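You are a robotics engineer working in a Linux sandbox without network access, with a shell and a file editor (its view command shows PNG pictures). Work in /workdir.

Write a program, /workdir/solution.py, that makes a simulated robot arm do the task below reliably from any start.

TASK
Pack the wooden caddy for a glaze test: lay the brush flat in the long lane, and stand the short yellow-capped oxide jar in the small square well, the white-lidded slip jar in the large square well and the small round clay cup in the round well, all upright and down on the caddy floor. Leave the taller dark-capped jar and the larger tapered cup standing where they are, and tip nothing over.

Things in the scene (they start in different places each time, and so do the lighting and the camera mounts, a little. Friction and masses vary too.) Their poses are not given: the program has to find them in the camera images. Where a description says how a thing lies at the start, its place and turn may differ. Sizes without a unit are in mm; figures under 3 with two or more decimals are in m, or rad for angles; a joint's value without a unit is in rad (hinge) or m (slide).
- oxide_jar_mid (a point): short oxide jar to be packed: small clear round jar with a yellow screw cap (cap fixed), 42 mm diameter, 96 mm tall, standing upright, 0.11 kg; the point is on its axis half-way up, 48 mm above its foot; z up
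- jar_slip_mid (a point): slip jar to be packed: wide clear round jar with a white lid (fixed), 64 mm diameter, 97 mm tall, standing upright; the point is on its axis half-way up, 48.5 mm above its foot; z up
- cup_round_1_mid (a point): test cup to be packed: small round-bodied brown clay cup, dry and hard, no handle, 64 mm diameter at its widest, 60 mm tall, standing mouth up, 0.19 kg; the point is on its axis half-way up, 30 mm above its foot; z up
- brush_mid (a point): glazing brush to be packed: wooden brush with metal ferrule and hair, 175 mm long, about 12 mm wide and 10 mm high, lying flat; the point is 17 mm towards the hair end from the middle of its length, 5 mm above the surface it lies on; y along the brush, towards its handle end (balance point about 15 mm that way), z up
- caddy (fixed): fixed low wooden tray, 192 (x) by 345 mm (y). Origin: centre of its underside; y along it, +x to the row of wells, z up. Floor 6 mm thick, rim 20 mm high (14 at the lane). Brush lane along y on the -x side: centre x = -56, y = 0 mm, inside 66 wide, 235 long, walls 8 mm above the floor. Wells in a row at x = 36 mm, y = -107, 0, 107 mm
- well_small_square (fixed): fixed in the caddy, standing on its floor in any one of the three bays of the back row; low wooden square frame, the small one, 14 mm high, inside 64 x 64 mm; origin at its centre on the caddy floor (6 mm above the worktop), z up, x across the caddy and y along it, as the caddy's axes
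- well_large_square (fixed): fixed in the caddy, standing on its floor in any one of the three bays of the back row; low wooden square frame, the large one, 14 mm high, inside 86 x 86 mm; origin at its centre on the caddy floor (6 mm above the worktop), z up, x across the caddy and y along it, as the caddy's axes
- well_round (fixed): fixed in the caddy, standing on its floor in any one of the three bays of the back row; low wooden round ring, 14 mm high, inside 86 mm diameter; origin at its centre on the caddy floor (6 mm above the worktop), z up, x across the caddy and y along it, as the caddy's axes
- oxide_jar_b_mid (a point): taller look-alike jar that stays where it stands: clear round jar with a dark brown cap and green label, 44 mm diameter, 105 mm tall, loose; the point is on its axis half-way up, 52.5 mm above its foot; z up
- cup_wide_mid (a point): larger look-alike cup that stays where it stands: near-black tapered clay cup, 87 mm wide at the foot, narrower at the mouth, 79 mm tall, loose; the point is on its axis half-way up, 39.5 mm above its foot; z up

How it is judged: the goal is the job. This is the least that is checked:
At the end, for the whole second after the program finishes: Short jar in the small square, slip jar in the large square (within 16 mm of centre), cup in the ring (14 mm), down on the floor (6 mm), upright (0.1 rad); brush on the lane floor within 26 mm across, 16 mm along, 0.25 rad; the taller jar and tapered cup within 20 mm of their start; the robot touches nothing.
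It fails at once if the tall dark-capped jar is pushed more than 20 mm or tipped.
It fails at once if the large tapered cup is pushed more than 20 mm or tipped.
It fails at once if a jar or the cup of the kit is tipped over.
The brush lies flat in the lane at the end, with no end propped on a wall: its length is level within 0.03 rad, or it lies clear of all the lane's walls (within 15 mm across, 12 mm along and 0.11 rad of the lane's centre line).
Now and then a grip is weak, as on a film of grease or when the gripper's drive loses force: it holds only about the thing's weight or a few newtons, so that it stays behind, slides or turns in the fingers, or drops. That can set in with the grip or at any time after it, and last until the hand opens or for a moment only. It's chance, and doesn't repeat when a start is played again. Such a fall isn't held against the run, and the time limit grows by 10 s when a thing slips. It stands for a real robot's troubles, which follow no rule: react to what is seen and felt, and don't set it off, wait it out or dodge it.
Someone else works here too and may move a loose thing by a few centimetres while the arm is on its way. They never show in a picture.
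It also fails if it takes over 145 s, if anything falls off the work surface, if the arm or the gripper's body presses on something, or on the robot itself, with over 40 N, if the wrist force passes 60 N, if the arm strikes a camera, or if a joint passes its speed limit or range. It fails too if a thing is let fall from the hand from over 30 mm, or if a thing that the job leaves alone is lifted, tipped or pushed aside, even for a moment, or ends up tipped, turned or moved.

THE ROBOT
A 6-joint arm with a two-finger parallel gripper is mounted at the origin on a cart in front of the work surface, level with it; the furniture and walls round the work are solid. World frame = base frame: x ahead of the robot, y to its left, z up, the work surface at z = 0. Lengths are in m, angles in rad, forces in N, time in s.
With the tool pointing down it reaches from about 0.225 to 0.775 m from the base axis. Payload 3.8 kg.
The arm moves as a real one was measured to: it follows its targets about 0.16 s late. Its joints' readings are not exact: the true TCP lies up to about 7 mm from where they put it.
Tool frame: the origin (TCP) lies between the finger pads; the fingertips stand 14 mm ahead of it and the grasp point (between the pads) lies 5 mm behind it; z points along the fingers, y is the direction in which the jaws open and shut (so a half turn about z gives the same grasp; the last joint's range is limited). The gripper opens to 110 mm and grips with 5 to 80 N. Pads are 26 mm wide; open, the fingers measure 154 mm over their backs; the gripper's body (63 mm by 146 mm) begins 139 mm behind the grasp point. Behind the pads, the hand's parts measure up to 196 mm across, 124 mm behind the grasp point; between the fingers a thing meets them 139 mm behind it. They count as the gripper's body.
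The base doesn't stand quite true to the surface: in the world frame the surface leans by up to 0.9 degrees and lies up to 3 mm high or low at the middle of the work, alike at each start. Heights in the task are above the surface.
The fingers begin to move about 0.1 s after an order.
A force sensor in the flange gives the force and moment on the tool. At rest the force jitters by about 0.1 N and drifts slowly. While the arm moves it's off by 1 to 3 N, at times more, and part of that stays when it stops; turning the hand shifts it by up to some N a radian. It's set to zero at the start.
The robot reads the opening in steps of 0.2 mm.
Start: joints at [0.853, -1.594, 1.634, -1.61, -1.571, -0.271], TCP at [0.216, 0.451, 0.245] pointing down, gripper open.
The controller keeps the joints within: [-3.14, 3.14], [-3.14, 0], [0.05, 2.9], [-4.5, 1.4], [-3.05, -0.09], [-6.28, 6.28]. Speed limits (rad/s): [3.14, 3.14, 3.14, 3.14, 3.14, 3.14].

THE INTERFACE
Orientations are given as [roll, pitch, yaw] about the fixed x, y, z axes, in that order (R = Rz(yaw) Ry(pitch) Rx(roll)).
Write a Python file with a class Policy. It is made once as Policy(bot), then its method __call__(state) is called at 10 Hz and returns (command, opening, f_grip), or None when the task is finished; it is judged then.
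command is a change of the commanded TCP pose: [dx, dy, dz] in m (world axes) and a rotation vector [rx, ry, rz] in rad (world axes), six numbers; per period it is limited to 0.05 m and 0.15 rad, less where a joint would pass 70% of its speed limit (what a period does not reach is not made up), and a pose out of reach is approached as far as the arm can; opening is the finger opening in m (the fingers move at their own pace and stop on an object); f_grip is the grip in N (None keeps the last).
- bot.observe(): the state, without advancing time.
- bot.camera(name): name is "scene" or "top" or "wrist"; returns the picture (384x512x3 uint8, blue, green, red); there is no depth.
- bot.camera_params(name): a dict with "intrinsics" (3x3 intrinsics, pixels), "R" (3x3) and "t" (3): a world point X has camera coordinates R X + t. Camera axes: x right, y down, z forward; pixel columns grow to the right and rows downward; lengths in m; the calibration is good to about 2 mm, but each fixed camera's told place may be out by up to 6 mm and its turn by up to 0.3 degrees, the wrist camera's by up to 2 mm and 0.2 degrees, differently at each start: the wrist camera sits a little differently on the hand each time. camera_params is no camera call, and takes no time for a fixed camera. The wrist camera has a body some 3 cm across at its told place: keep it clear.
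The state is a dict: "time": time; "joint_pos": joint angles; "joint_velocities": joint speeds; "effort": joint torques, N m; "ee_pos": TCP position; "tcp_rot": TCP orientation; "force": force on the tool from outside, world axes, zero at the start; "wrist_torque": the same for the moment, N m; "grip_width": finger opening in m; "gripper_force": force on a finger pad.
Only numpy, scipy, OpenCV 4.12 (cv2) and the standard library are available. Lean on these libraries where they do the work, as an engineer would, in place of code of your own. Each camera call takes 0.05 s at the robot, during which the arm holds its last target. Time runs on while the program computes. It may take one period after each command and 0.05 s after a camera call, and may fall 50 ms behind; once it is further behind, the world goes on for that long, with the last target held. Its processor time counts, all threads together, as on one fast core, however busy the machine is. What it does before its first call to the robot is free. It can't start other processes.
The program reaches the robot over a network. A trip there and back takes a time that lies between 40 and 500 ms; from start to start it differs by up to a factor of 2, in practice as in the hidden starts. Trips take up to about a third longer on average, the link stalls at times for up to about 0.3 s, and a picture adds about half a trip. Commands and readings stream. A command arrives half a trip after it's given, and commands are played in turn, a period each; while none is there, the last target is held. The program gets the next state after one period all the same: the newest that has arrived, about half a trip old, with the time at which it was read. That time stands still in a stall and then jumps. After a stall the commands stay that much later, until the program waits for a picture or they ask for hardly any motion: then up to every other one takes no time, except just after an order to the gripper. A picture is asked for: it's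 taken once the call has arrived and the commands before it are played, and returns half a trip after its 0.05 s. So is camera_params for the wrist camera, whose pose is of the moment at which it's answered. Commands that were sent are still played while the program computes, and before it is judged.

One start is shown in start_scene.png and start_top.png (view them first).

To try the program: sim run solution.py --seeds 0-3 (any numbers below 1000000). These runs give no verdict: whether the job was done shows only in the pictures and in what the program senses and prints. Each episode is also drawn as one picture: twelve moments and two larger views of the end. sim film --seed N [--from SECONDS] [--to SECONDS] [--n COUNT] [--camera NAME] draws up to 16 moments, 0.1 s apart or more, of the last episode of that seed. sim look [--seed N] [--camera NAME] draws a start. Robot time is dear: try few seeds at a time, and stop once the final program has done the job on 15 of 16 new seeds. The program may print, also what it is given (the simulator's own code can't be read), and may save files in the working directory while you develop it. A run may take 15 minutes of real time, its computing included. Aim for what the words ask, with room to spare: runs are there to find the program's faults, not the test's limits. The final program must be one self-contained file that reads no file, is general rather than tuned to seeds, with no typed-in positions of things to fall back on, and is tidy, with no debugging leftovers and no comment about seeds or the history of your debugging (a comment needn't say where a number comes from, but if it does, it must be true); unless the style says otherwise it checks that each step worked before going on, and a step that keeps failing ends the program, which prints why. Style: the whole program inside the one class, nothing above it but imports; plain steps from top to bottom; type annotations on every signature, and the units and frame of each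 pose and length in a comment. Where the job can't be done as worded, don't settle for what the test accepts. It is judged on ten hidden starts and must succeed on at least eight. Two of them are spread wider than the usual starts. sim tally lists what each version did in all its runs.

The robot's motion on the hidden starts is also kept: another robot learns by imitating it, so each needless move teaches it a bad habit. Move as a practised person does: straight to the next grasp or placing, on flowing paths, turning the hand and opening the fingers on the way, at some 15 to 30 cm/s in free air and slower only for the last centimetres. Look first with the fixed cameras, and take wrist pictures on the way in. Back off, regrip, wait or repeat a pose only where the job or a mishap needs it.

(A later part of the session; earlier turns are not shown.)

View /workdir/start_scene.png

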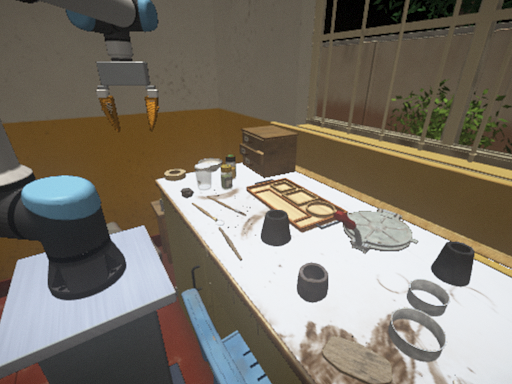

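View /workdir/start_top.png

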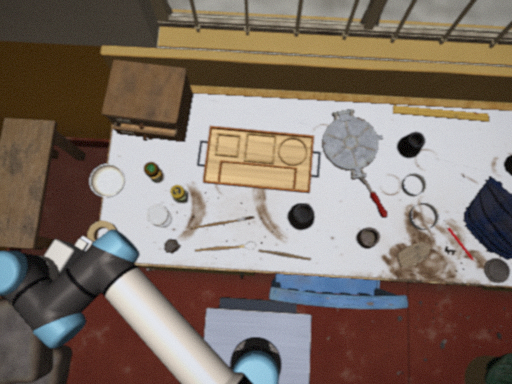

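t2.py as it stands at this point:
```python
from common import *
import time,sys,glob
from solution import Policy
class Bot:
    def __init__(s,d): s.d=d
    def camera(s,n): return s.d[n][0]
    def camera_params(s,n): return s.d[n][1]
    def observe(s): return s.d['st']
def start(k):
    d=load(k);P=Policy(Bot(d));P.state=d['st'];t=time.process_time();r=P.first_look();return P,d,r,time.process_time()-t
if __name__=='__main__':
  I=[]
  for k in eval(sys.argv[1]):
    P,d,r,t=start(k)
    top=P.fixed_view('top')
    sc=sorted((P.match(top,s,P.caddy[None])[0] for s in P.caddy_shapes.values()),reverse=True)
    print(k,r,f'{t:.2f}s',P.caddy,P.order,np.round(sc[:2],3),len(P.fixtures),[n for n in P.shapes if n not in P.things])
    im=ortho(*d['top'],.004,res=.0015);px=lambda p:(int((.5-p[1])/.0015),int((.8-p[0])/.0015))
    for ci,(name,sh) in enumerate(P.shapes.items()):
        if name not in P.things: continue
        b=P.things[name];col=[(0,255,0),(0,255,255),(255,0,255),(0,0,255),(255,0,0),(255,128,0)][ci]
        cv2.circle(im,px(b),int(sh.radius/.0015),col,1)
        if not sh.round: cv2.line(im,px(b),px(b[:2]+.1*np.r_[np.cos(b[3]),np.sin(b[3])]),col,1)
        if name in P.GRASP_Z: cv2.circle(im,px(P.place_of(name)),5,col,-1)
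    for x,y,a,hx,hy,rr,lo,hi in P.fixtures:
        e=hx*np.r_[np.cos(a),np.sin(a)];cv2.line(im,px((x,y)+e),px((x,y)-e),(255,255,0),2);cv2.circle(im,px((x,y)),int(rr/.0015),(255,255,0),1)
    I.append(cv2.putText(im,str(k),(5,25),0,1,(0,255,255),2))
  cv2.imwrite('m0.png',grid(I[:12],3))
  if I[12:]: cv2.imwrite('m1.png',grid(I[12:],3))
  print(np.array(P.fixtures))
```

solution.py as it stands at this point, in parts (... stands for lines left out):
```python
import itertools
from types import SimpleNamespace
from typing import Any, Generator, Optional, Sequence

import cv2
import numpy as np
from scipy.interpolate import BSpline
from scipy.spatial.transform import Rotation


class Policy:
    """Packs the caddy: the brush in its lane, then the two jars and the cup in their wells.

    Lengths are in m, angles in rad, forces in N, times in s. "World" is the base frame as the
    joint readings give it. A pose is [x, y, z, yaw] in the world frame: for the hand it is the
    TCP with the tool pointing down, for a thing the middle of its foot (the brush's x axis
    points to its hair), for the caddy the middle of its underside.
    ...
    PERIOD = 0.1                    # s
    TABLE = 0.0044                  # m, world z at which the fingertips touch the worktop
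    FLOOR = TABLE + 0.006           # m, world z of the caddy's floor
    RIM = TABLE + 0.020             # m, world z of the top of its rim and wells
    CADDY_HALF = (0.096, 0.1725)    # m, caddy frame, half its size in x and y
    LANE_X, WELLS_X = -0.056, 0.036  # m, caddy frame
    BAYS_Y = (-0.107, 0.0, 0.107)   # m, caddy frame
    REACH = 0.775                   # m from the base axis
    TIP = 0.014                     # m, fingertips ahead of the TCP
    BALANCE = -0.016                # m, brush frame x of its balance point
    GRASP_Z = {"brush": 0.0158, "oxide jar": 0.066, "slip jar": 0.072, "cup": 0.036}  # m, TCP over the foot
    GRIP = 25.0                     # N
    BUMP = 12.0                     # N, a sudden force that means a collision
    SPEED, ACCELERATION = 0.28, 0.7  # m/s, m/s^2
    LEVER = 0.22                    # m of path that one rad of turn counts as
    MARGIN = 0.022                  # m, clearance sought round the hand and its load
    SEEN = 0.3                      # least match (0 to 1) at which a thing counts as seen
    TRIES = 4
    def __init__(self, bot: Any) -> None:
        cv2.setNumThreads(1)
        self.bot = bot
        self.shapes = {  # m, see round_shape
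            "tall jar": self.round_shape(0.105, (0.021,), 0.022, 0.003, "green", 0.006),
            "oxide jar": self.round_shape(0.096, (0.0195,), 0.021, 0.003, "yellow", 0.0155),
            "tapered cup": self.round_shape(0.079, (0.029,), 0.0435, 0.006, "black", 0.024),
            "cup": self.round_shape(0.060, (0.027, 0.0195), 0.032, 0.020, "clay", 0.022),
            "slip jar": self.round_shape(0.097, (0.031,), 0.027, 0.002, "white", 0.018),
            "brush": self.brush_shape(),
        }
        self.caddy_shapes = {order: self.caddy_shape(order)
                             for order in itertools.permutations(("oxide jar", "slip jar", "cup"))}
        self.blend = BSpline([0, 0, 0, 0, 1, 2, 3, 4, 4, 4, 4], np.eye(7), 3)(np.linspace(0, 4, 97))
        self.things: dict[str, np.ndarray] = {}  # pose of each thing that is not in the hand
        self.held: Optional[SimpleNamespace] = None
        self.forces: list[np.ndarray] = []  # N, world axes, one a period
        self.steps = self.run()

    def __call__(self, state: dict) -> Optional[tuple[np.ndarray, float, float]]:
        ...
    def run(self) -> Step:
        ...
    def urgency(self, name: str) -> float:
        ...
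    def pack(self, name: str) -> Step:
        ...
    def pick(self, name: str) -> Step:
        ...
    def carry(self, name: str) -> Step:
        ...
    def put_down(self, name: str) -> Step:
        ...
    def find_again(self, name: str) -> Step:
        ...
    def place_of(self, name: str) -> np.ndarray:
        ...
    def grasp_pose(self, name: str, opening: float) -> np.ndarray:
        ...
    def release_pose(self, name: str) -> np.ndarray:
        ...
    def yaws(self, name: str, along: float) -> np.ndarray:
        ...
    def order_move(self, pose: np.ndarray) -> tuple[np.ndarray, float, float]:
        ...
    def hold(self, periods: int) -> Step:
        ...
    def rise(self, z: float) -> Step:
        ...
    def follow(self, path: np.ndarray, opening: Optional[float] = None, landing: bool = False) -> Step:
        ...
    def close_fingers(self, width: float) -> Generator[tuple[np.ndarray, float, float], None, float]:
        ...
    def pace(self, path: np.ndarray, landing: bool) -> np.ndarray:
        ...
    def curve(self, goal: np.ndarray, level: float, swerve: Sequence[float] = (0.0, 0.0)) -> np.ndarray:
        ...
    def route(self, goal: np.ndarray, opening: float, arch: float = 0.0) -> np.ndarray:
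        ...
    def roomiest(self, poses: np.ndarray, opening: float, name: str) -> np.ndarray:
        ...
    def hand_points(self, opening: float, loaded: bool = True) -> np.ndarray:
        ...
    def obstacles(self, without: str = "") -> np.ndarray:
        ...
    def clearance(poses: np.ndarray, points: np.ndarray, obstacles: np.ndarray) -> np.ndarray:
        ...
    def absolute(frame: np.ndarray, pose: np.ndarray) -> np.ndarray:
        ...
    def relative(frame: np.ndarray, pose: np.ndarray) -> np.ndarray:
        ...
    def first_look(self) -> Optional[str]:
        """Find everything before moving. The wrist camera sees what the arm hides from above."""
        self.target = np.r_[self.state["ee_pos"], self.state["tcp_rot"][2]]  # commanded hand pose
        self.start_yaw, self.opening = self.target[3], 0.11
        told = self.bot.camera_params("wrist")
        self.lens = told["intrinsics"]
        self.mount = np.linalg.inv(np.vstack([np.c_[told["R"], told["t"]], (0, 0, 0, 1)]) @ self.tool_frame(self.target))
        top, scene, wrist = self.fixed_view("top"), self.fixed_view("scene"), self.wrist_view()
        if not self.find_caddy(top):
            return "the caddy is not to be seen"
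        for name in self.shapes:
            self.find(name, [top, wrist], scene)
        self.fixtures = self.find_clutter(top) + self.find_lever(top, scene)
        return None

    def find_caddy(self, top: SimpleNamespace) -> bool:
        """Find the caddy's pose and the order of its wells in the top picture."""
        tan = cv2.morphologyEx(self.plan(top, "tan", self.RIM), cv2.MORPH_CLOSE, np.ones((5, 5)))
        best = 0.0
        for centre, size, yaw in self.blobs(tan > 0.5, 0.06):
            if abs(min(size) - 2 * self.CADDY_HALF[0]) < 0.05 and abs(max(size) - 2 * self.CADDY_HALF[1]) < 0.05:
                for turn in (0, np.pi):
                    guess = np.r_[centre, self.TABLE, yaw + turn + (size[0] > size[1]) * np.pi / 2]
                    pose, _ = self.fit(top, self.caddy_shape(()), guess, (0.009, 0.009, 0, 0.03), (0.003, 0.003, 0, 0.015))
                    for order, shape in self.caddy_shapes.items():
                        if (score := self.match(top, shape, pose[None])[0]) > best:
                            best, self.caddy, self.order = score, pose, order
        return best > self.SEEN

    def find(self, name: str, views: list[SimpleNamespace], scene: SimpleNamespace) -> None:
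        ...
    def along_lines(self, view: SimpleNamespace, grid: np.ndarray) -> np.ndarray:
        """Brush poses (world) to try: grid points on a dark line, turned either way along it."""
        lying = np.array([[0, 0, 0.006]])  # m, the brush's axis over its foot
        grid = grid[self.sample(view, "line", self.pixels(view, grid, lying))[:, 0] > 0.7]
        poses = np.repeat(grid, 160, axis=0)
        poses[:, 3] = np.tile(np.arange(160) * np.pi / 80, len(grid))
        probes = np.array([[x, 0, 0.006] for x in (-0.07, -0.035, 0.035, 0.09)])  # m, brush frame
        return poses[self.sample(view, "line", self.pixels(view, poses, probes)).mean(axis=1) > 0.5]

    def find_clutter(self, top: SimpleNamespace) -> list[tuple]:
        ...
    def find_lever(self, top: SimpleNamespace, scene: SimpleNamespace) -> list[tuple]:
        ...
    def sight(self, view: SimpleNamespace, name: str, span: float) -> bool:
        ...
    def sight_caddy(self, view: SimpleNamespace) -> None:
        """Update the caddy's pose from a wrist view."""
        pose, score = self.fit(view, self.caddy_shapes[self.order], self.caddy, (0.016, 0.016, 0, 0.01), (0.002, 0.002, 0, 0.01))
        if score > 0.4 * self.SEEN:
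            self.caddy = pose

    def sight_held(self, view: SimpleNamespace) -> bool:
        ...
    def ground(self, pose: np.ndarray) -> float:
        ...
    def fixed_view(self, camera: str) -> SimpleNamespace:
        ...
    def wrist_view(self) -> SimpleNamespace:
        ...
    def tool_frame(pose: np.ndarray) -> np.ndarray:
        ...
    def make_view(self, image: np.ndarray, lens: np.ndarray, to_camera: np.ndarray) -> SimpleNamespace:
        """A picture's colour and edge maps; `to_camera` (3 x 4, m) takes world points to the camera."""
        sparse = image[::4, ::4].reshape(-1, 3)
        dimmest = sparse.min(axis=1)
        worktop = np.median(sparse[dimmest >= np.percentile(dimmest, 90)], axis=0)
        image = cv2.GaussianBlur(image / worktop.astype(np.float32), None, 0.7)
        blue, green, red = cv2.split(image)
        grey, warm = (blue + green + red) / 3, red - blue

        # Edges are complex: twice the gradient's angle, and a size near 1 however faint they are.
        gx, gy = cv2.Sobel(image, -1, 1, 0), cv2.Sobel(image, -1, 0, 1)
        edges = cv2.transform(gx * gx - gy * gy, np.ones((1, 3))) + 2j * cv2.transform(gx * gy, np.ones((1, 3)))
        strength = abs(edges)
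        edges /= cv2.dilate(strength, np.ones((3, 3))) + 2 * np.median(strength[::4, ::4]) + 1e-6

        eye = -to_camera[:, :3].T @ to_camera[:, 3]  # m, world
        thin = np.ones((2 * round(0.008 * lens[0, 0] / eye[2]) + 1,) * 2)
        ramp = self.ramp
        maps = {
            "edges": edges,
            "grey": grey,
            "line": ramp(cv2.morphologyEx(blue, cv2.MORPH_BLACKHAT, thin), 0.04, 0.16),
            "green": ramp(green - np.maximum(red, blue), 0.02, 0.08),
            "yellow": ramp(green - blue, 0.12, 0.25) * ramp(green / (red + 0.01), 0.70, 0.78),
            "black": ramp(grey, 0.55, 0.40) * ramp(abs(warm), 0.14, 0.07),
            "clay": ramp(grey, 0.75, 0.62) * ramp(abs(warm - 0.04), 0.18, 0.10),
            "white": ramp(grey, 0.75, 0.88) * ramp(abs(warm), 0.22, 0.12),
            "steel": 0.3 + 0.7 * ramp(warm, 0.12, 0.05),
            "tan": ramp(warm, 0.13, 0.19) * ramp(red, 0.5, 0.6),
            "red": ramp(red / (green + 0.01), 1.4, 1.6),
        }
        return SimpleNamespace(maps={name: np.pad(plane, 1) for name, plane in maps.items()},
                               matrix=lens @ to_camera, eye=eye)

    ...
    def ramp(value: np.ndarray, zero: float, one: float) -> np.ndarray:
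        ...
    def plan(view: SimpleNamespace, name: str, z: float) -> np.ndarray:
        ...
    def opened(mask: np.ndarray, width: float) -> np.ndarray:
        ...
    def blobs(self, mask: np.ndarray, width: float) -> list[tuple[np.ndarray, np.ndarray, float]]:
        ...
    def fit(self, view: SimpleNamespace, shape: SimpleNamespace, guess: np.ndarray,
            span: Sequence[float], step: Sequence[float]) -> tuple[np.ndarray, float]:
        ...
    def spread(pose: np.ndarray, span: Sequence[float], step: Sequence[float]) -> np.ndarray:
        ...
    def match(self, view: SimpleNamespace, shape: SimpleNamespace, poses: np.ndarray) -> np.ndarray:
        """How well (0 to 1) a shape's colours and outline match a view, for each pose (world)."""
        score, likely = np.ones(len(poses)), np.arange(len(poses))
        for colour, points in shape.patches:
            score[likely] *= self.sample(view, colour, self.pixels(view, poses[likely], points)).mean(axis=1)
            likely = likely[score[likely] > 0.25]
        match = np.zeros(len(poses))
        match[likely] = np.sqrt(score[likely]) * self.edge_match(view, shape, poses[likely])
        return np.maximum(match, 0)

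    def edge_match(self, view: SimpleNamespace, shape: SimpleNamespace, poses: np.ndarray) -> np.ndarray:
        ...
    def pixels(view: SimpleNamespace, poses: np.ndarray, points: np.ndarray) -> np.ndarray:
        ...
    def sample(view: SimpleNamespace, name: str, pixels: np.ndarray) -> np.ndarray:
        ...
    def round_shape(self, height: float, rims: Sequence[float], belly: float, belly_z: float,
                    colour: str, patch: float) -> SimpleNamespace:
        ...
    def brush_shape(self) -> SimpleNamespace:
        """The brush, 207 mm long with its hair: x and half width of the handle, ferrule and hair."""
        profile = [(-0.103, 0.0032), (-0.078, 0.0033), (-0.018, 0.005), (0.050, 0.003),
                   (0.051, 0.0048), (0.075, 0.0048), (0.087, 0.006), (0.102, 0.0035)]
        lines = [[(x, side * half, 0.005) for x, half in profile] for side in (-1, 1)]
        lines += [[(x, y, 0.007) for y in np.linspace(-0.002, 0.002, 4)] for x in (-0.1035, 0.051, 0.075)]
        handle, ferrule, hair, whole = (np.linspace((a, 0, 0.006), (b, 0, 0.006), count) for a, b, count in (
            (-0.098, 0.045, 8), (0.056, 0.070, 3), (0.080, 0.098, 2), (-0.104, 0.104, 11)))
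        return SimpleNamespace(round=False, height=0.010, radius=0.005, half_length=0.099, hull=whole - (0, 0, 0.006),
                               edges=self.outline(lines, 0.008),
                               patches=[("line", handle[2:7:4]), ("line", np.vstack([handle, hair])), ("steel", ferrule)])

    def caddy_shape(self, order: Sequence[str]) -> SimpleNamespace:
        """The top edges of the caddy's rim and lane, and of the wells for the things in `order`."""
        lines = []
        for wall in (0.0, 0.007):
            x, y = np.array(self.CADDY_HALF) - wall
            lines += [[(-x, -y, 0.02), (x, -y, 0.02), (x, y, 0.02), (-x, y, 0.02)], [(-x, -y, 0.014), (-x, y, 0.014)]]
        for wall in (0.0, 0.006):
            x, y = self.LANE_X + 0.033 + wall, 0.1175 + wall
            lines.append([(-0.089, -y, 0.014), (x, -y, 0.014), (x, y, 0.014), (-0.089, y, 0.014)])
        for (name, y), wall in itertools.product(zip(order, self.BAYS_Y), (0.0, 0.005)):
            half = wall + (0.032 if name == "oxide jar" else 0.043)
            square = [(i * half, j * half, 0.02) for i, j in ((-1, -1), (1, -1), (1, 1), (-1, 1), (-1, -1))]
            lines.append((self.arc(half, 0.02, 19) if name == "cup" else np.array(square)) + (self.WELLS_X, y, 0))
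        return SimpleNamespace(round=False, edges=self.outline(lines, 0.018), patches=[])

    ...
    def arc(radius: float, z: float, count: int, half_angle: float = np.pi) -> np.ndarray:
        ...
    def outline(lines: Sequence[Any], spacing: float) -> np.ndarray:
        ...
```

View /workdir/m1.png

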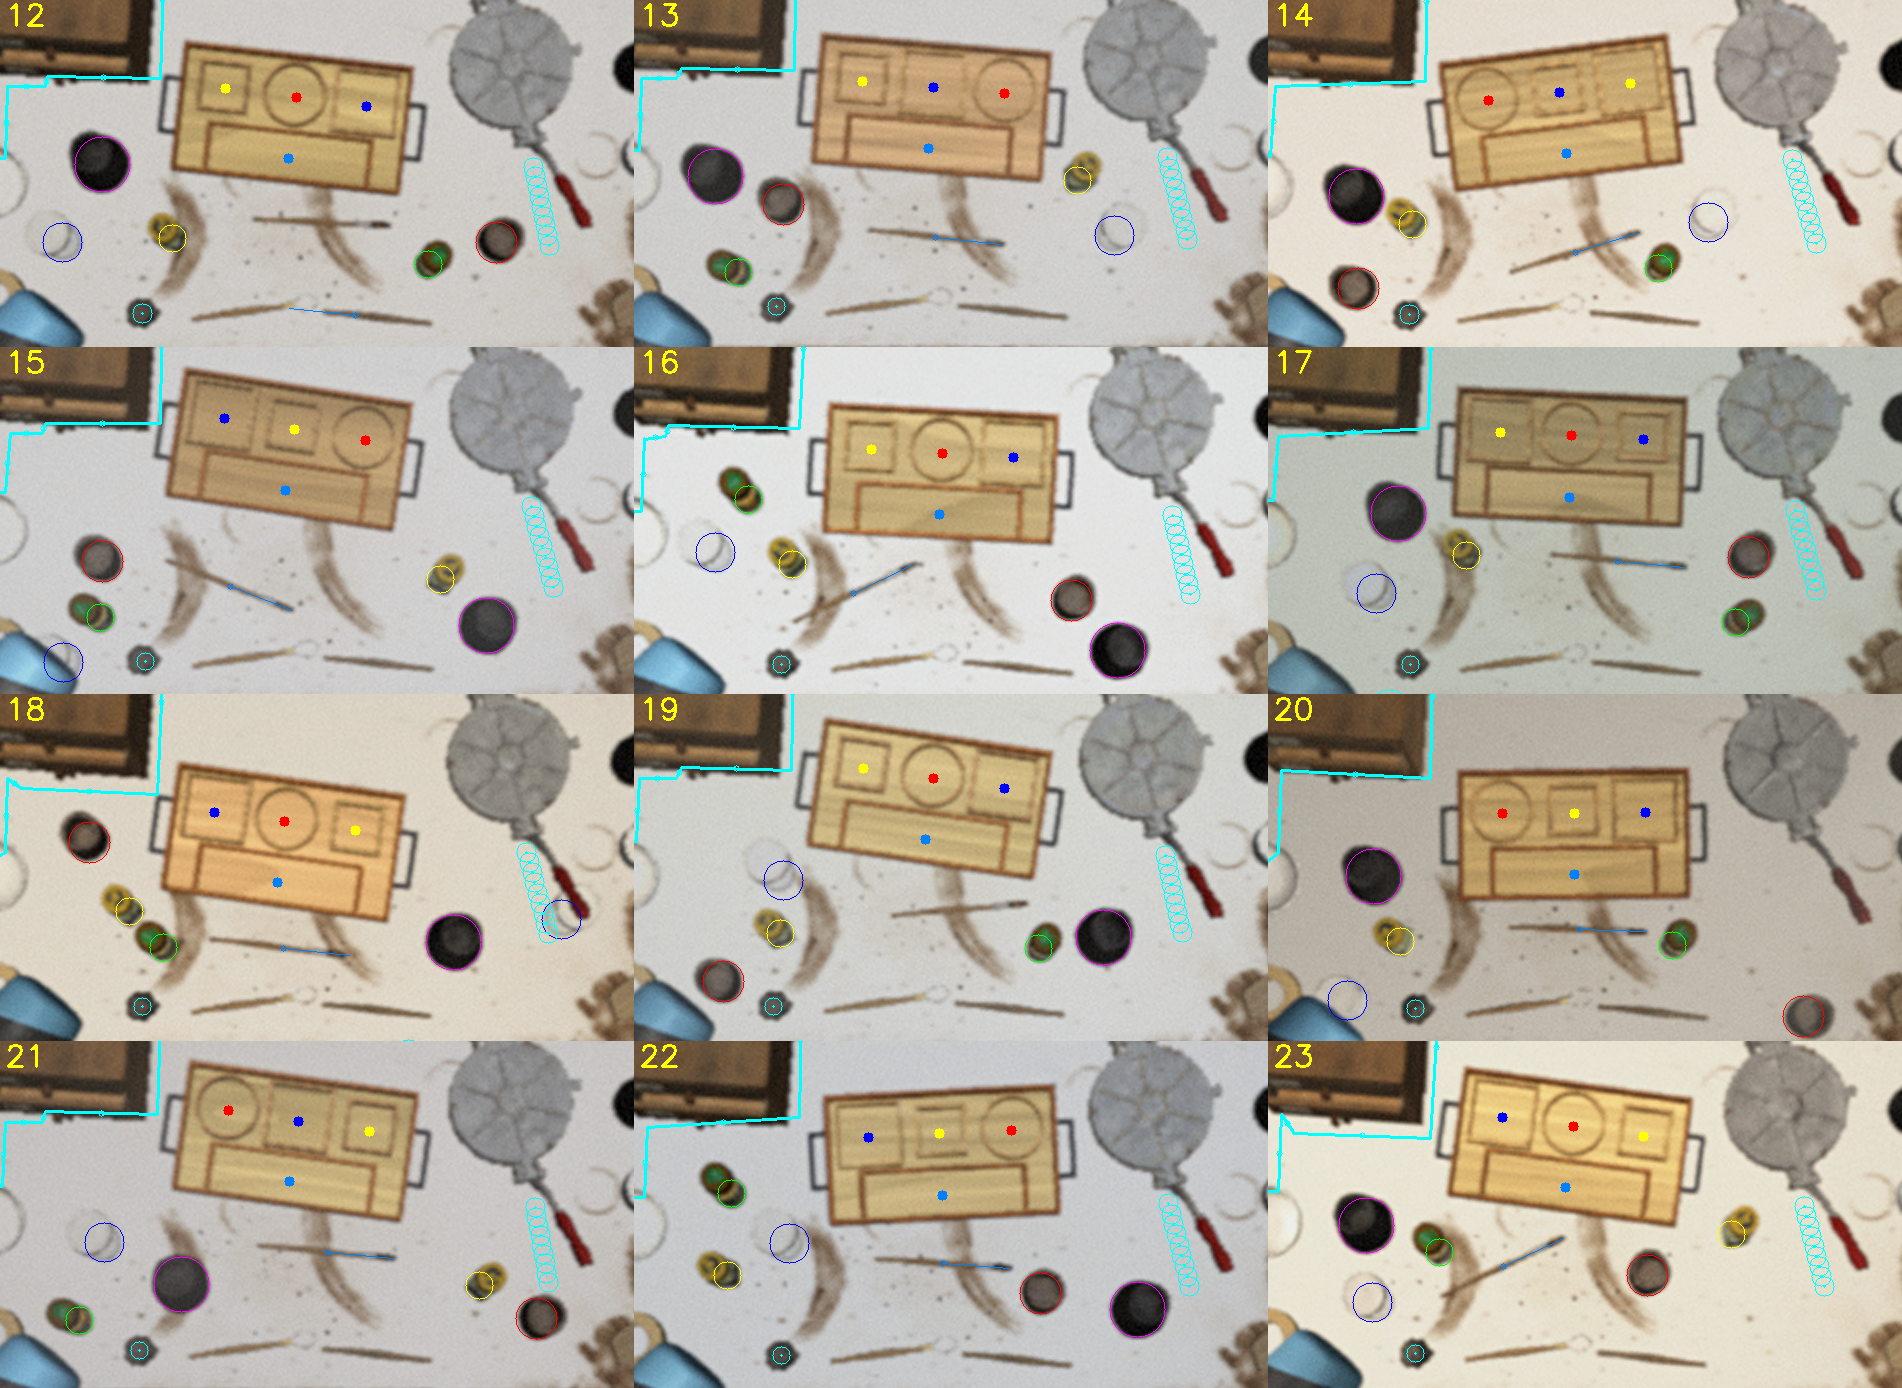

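```bash
cd /workdir; export OMP_NUM_THREADS=1 OPENBLAS_NUM_THREADS=1; cat > t3.py <<'E'
from t2 import *
import itertools
I=[]
for k in range(24):
    P,d,r,t=start(k);im,cp=d['top'];f=im.astype('f4');low=f.min(2);f=f/np.median(f[low>=np.percentile(low,90)],axis=0)
    f=cv2.GaussianBlur(f,None,.7);b,g,r=cv2.split(f)
    top=P.fixed_view('top');out=f'{k} '
    for nm,m in dict(hue=(r-g)/(r+g+.01),dark=-np.log(g+.02),blue=-np.log(b+.02),mix=np.log(r+.02)-2*np.log(g+.02)).items():
        top.maps['x']=np.pad(m,1);S={}
        for name in ('oxide jar','slip jar','cup'):
            for y in P.BAYS_Y:
                v=[]
                for off in (-.006,0,.006):
                    h=(.0345 if name=='oxide jar' else .0455)+off
                    sq=[(i*h,j*h,.02) for i,j in ((-1,-1),(1,-1),(1,1),(-1,1),(-1,-1))]
                    pts=P.outline([P.arc(h,.02,41) if name=='cup' else sq],.005)[0]+(.036,y,0)
                    v.append(P.sample(top,'x',P.pixels(top,P.caddy[None],pts)).mean())
                S[name,y]=v[1]-v[0]
        sc=sorted(((sum(S[n,y] for n,y in zip(o,P.BAYS_Y)),''.join(n[0] for n in o)) for o in P.caddy_shapes),reverse=True)
        out+=f'| {nm} {sc[0][1]} {sc[0][0]:.3f} {sc[1][0]/sc[0][0]:.2f} '
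    print(out)
    if k in (12,19,14,17):
        I.append(cv2.resize(np.hstack([im[110:260,150:340],cv2.cvtColor((top.maps['line'][111:261,151:341]*255).astype('u1'),8)]),None,fx=2.5,fy=2.5,interpolation=0))
        print(P.things['brush'])
        for gss in ([.468,.017,.0044,-1.6],[.477,.01,.0044,-1.48]):
          p,s=P.fit(top,P.shapes['brush'],np.array(gss),(.012,.012,0,.04),(.001,.002,0,.01));print(p,s,P.edge_match(top,P.shapes['brush'],p[None]),[P.sample(top,c,P.pixels(top,p[None],pt)).mean() for c,pt in P.shapes['brush'].patches])
cv2.imwrite('m0.png',grid(I,2))
E
python3 t3.py
```

View /workdir/m0.png

```text
0 | hue cos 0.081 0.54 | dark cos 0.294 0.60 | blue cos 0.323 0.61 | mix cos 0.454 0.58 
1 | hue sco 0.084 0.47 | dark sco 0.397 0.54 | blue sco 0.487 0.53 | mix sco 0.562 0.52 
2 | hue soc 0.069 0.52 | dark soc 0.411 0.52 | blue soc 0.537 0.51 | mix soc 0.548 0.51 
3 | hue osc 0.036 0.46 | dark osc 0.221 0.56 | blue osc 0.250 0.57 | mix osc 0.292 0.54 
4 | hue sco 0.058 0.57 | dark sco 0.243 0.60 | blue sco 0.261 0.59 | mix sco 0.357 0.59 
5 | hue cos 0.020 0.63 | dark cos 0.300 0.67 | blue cos 0.368 0.65 | mix cos 0.339 0.67 
6 | hue soc 0.031 0.49 | dark soc 0.126 0.53 | blue soc 0.168 0.53 | mix soc 0.187 0.51 
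7 | hue osc 0.029 0.44 | dark osc 0.225 0.57 | blue osc 0.342 0.51 | mix osc 0.282 0.54 
8 | hue soc 0.062 0.54 | dark cos 0.068 0.91 | blue soc 0.139 0.76 | mix soc 0.185 0.73 
9 | hue cso 0.115 0.57 | dark cso 0.643 0.61 | blue cso 0.728 0.61 | mix cso 0.869 0.60 
10 | hue soc 0.041 0.53 | dark soc 0.264 0.58 | blue soc 0.333 0.55 | mix soc 0.344 0.56 
11 | hue ocs 0.074 0.52 | dark ocs 0.262 0.60 | blue ocs 0.310 0.59 | mix ocs 0.407 0.57 
12 | hue sco 0.061 0.62 | dark sco 0.416 0.53 | blue sco 0.430 0.52 | mix sco 0.536 0.55 
[ 0.3275 -0.0338  0.0044  1.468 ]
[ 0.466   0.0175  0.0044 -1.6175] 0.6180532574653625 [0.6181] [np.float32(1.0), np.float32(1.0), np.float32(1.0)]
[ 0.47    0.0145  0.0044 -1.535 ] 0.21598644749815335 [0.3735] [np.float32(0.5), np.float32(0.668942), np.float32(1.0)]
13 | hue cso 0.025 0.53 | dark cso 0.329 0.58 | blue cso 0.473 0.57 | mix cso 0.377 0.57 
14 | hue soc 0.041 0.50 | dark soc 0.148 0.49 | blue soc 0.237 0.45 | mix soc 0.229 0.44 
[0.422  0.0385 0.0044 5.0073]
[ 0.468   0.017   0.0044 -1.6   ] 0.0 [-0.0467] [np.float32(0.0), np.float32(0.103056096), np.float32(1.0)]
[ 0.477   0.01    0.0044 -1.48  ] 0.0 [-0.0409] [np.float32(0.0), np.float32(0.021887938), np.float32(1.0)]
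15 | hue cos 0.015 0.59 | dark cos 0.251 0.60 | blue cos 0.269 0.58 | mix cos 0.280 0.60 
16 | hue sco 0.057 0.47 | dark sco 0.382 0.46 | blue sco 0.513 0.43 | mix sco 0.493 0.44 
17 | hue ocs 0.057 0.51 | dark ocs 0.110 0.94 | blue ocs 0.183 0.74 | mix ocs 0.223 0.69 
[ 0.4788 -0.0245  0.0044  4.6238]
[ 0.4813  0.003   0.0044 -1.605 ] 0.17817579606336328 [0.2583] [np.float32(0.9928806), np.float32(0.76337254), np.float32(0.62764984)]
[ 0.4832 -0.003   0.0044 -1.535 ] 0.22862688921055338 [0.3046] [np.float32(1.0), np.float32(0.5634735), np.float32(1.0)]
18 | hue soc 0.006 0.96 | dark ocs 0.258 0.55 | blue ocs 0.340 0.50 | mix ocs 0.254 0.60 
19 | hue sco 0.084 0.58 | dark sco 0.474 0.64 | blue sco 0.515 0.64 | mix sco 0.638 0.63 
[ 0.2715 -0.2235  0.0044  1.5951]
[ 0.4733  0.014   0.0044 -1.55  ] 0.29922943491171805 [0.3241] [np.float32(1.0), np.float32(0.85248804), np.float32(1.0)]
[ 0.476   0.014   0.0044 -1.4775] 0.6441018581390381 [0.6441] [np.float32(1.0), np.float32(1.0), np.float32(1.0)]
20 | hue soc 0.054 0.48 | dark soc 0.329 0.59 | blue soc 0.404 0.57 | mix soc 0.435 0.56 
21 | hue osc 0.085 0.48 | dark osc 0.475 0.54 | blue osc 0.490 0.54 | mix osc 0.641 0.52 
22 | hue cos 0.054 0.50 | dark cos 0.290 0.52 | blue cos 0.349 0.53 | mix cos 0.397 0.52 
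23 | hue ocs 0.064 0.54 | dark ocs 0.469 0.50 | blue ocs 0.574 0.50 | mix ocs 0.595 0.51
```

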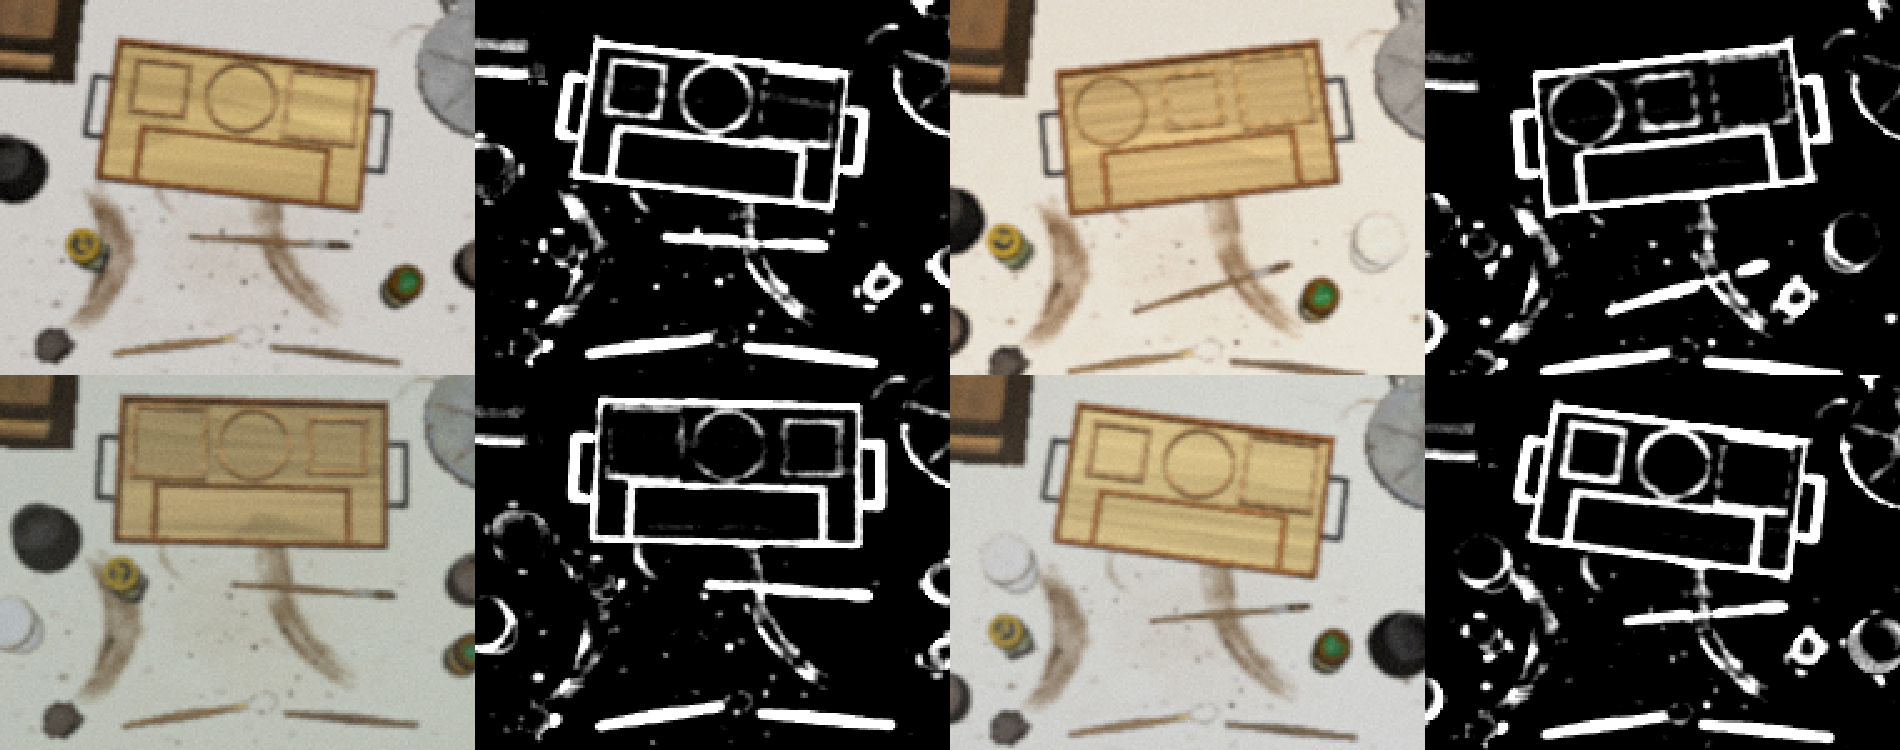

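```bash
cd /workdir; export OMP_NUM_THREADS=1 OPENBLAS_NUM_THREADS=1; python3 - <<'E'
s=open('solution.py').read()
def rep(a,b):
    global s
    assert s.count(a)==1,(s.count(a),a)
    s=s.replace(a,b)
rep('''        self.caddy_shapes = {order: self.caddy_shape(order)
                             for order in itertools.permutations(("oxide jar", "slip jar", "cup"))}
''','')
rep('''        """Find the caddy's pose and the order of its wells in the top picture."""''','''        """Find the caddy's pose in the top picture."""''')
rep('''                    pose, _ = self.fit(top, self.caddy_shape(()), guess, (0.009, 0.009, 0, 0.03), (0.003, 0.003, 0, 0.015))
                    for order, shape in self.caddy_shapes.items():
                        if (score := self.match(top, shape, pose[None])[0]) > best:
                            best, self.caddy, self.order = score, pose, order
        return best > self.SEEN
''','''                    pose, score = self.fit(top, self.caddy_shape(()), guess, (0.009, 0.009, 0, 0.03), (0.003, 0.003, 0, 0.015))
                    if score > best:
                        best, self.caddy = score, pose
        return best > self.SEEN

    def find_wells(self, top: SimpleNamespace) -> tuple[str, ...]:
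        """Whose well is in each bay: a well's wall is darker and redder than the floor inside it."""
        contrast = {}
        for name, y in itertools.product(self.WELLS, self.BAYS_Y):
            wall, floor = (self.outline([self.well_line(name, y, out)], 0.005)[0] for out in (0.0025, -0.0035))
            wall, floor = (self.sample(top, "wall", self.pixels(top, self.caddy[None], line)) for line in (wall, floor))
            contrast[name, y] = wall.mean() - floor.mean()
        return max(itertools.permutations(self.WELLS), key=lambda order: sum(map(contrast.get, zip(order, self.BAYS_Y))))
''')
rep('''        for name in self.shapes:
            self.find(''','''        self.order = self.find_wells(top)
        self.tray = self.caddy_shape(self.order)
        for name in self.shapes:
            self.find(''')
rep("self.caddy_shapes[self.order]","self.tray")
rep('''        for (name, y), wall in itertools.product(zip(order, self.BAYS_Y), (0.0, 0.005)):
            half = wall + (0.032 if name == "oxide jar" else 0.043)
            square = [(i * half, j * half, 0.02) for i, j in ((-1, -1), (1, -1), (1, 1), (-1, 1), (-1, -1))]
            lines.append((self.arc(half, 0.02, 19) if name == "cup" else np.array(square)) + (self.WELLS_X, y, 0))
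        return SimpleNamespace(round=False, edges=self.outline(lines, 0.018), patches=[])
''','''        lines += [self.well_line(name, y, wall) for name, y in zip(order, self.BAYS_Y) for wall in (0.0, 0.005)]
        return SimpleNamespace(round=False, edges=self.outline(lines, 0.018), patches=[])

    def well_line(self, name: str, y: float, out: float) -> np.ndarray:
        """Line (caddy frame) round the top of a thing's well in the bay at y, `out` from its inside."""
        half = self.WELLS[name] + out
        square = np.array([(i * half, j * half, 0.02) for i, j in ((-1, -1), (1, -1), (1, 1), (-1, 1), (-1, -1))])
        return (self.arc(half, 0.02, 19) if name == "cup" else square) + (self.WELLS_X, y, 0)
''')
rep('''    REACH = 0.775 ''','''    WELLS = {"oxide jar": 0.032, "slip jar": 0.043, "cup": 0.043}  # m, half the inside of its well
    REACH = 0.775 ''')
rep('''            "red": ramp(red / (green + 0.01), 1.4, 1.6),
''','''            "red": ramp(red - green - abs(green - blue), 0.06, 0.12),
            "wall": np.log((red + 0.02) / (green + 0.02) ** 2),
''')
rep('''        """Brush poses (world) to try: grid points on a dark line, turned either way along it."""
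        lying = np.array([[0, 0, 0.006]])  # m, the brush's axis over its foot
        grid = grid[self.sample(view, "line", self.pixels(view, grid, lying))[:, 0] > 0.7]
        poses = np.repeat(grid, 160, axis=0)
        poses[:, 3] = np.tile(np.arange(160) * np.pi / 80, len(grid))
        probes = np.array([[x, 0, 0.006] for x in (-0.07, -0.035, 0.035, 0.09)])  # m, brush frame
        return poses[self.sample(view, "line", self.pixels(view, poses, probes)).mean(axis=1) > 0.5]
''','''        """Brush poses (world) worth trying: at grid points by a dark line, and turned along it."""
        cross = np.array([(x, y, 0.006) for x, y in ((0, 0), (0.014, 0), (-0.014, 0), (0, 0.014), (0, -0.014))])  # m
        on_line = self.sample(view, "line", self.pixels(view, grid, cross)) > 0.7
        grid = grid[on_line[:, 0] | (on_line[:, 1] & on_line[:, 2]) | (on_line[:, 3] & on_line[:, 4])]
        yaws = np.linspace(0, 2 * np.pi, 160, endpoint=False)
        along = sum(self.sample(view, "line", self.pixels(view, grid, np.c_[x * np.cos(yaws), x * np.sin(yaws), 0 * yaws + 0.006]))
                    for x in (-0.09, -0.06, -0.03, 0.03, 0.09))  # m, brush frame
        cells, turns = np.nonzero(along > 3.2)
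        return np.c_[grid[cells, :3], yaws[turns]]
''')
rep('''patches=[("line", handle[2:7:4]), ("line", np.vstack([handle, hair])), ("steel", ferrule)])''','''patches=[("line", np.vstack([handle, hair])), ("steel", ferrule)])''')
rep('''            likely = likely[score[likely] > 0.25]''','''            likely = likely[score[likely] > 0.35]''')
rep('''"steel": 0.3 + 0.7 * ramp''','''"steel": 0.4 + 0.6 * ramp''')
open('solution.py','w').write(s)
s=open('t2.py').read()
s=s.replace("sc=sorted((P.match(top,s,P.caddy[None])[0] for s in P.caddy_shapes.values()),reverse=True)","sc=[P.match(top,P.shapes['brush'],P.things['brush'][None])[0],sum(f[6]>0 for f in P.fixtures)]").replace("  print(np.array(P.fixtures))","")
open('t2.py','w').write(s)
E
python3 t2.py 'range(24)'
cat > mkdev.sh <<'E'
#!/bin/bash
# development build: the solution plus a logging subclass
sed 's/^class Policy:/class Base:/' solution.py > dev.py
cat >> dev.py <<'P'

import pickle, time, os
class Policy(Base):
    def __init__(s,bot):
        s.L=dict(states=[],views=[],fits=[],ev=[]); s.id=f'{int(time.time()*1000)%100000000}'
        super().__init__(bot)
    def ev(s,*a): s.L['ev'].append((s.state['time'],*a))
    def make_view(s,image,lens,tc):
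        v=super().make_view(image,lens,tc); v.n=len(s.L['views']); s.L['views'].append((s.state['time'],image,lens,tc)); return v
    def fit(s,view,shape,guess,span,step):
        p,sc=super().fit(view,shape,guess,span,step)
        nm=[n for n,x in s.shapes.items() if x is shape] or ['caddy']
        s.L['fits'].append((view.n,nm[0],np.array(guess),p.copy(),sc,tuple(span))); return p,sc
    def __call__(s,st):
        t=time.process_time()
        r=super().__call__(st)
        s.L['states'].append(dict(st,target=s.target.copy(),opening=s.opening,held=s.held and s.held.name,cpu=time.process_time()-t))
        if r is None:
            s.L.update(things=s.things,caddy=s.caddy,order=s.order,fixtures=s.fixtures)
            pickle.dump(s.L,open(f'logs/{s.id}.pkl','wb')); print('log',s.id)
        return r
P
E
chmod +x mkdev.sh; mkdir -p logs
cat > go.sh <<'E'
#!/bin/bash
./mkdev.sh; sim run dev.py --seeds $1 | tee run.log
awk '/^seed [0-9]+:/{s=$2;gsub(":","",s)} /^ +log /{print "mv logs/"$2".pkl logs/s"s".pkl"}' run.log | sh
E
chmod +x go.sh
```

View /workdir/m1.png

```text
0 None 0.38s [0.5835 0.0405 0.0044 6.1085] ('cup', 'oxide jar', 'slip jar') [0.606 9.   ] 24 []
1 None 0.36s [0.5753 0.1047 0.0044 0.1601] ('slip jar', 'cup', 'oxide jar') [0.663 9.   ] 21 []
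2 None 0.35s [0.6327 0.0342 0.0044 6.1301] ('slip jar', 'oxide jar', 'cup') [0.646 9.   ] 17 []
3 None 0.34s [0.6661 0.0324 0.0044 0.0233] ('oxide jar', 'slip jar', 'cup') [0.647 9.   ] 22 []
4 None 0.36s [0.641  0.0458 0.0044 6.1353] ('slip jar', 'cup', 'oxide jar') [0.671 9.   ] 17 []
5 None 0.37s [0.633  0.0537 0.0044 6.2119] ('cup', 'oxide jar', 'slip jar') [0.664 9.   ] 16 []
6 None 0.35s [0.5657 0.0561 0.0044 6.2499] ('slip jar', 'oxide jar', 'cup') [0.589 9.   ] 18 []
7 None 0.36s [0.6383 0.0572 0.0044 6.2   ] ('oxide jar', 'slip jar', 'cup') [0.598 9.   ] 16 []
8 None 0.36s [0.5916 0.0537 0.0044 0.0831] ('slip jar', 'oxide jar', 'cup') [0.647 9.   ] 18 []
9 None 0.38s [0.6591 0.0375 0.0044 0.0968] ('cup', 'slip jar', 'oxide jar') [0.56 9.  ] 16 []
10 None 0.36s [0.6382 0.0421 0.0044 6.1577] ('slip jar', 'oxide jar', 'cup') [0.582 9.   ] 17 []
11 None 0.35s [0.6087 0.0345 0.0044 6.1153] ('oxide jar', 'cup', 'slip jar') [0.582 9.   ] 30 []
12 None 0.36s [0.6175 0.0603 0.0044 6.1586] ('slip jar', 'cup', 'oxide jar') [0.53 9.  ] 18 []
13 None 0.35s [0.633  0.054  0.0044 6.1966] ('cup', 'slip jar', 'oxide jar') [0.616 9.   ] 19 []
14 None 0.33s [0.6257 0.0588 0.0044 0.1191] ('slip jar', 'oxide jar', 'cup') [0.638 9.   ] 18 []
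15 None 0.34s [0.6405 0.0635 0.0044 6.1326] ('cup', 'oxide jar', 'slip jar') [0.58 9.  ] 19 []
16 None 0.36s [0.6048 0.0392 0.0044 6.2281] ('slip jar', 'cup', 'oxide jar') [0.594 9.   ] 20 []
17 None 0.35s [0.6307 0.0458 0.0044 6.2394] ('oxide jar', 'cup', 'slip jar') [0.649 9.   ] 20 []
18 None 0.35s [0.5729 0.0774 0.0044 6.1563] ('oxide jar', 'cup', 'slip jar') [0.577 9.   ] 24 []
19 None 0.35s [0.6379 0.0555 0.0044 6.1413] ('slip jar', 'cup', 'oxide jar') [0.549 9.   ] 18 []
20 None 0.34s [0.5853 0.0405 0.0044 0.0075] ('slip jar', 'oxide jar', 'cup') [0.614 9.   ] 18 []
21 None 0.36s [0.644  0.0572 0.0044 6.1379] ('oxide jar', 'slip jar', 'cup') [0.625 9.   ] 19 []
22 None 0.35s [0.6247 0.0395 0.0044 0.05  ] ('cup', 'oxide jar', 'slip jar') [0.602 9.   ] 16 []
23 None 0.34s [0.6355 0.047  0.0044 6.152 ] ('oxide jar', 'cup', 'slip jar') [0.589 9.   ] 21 []
```

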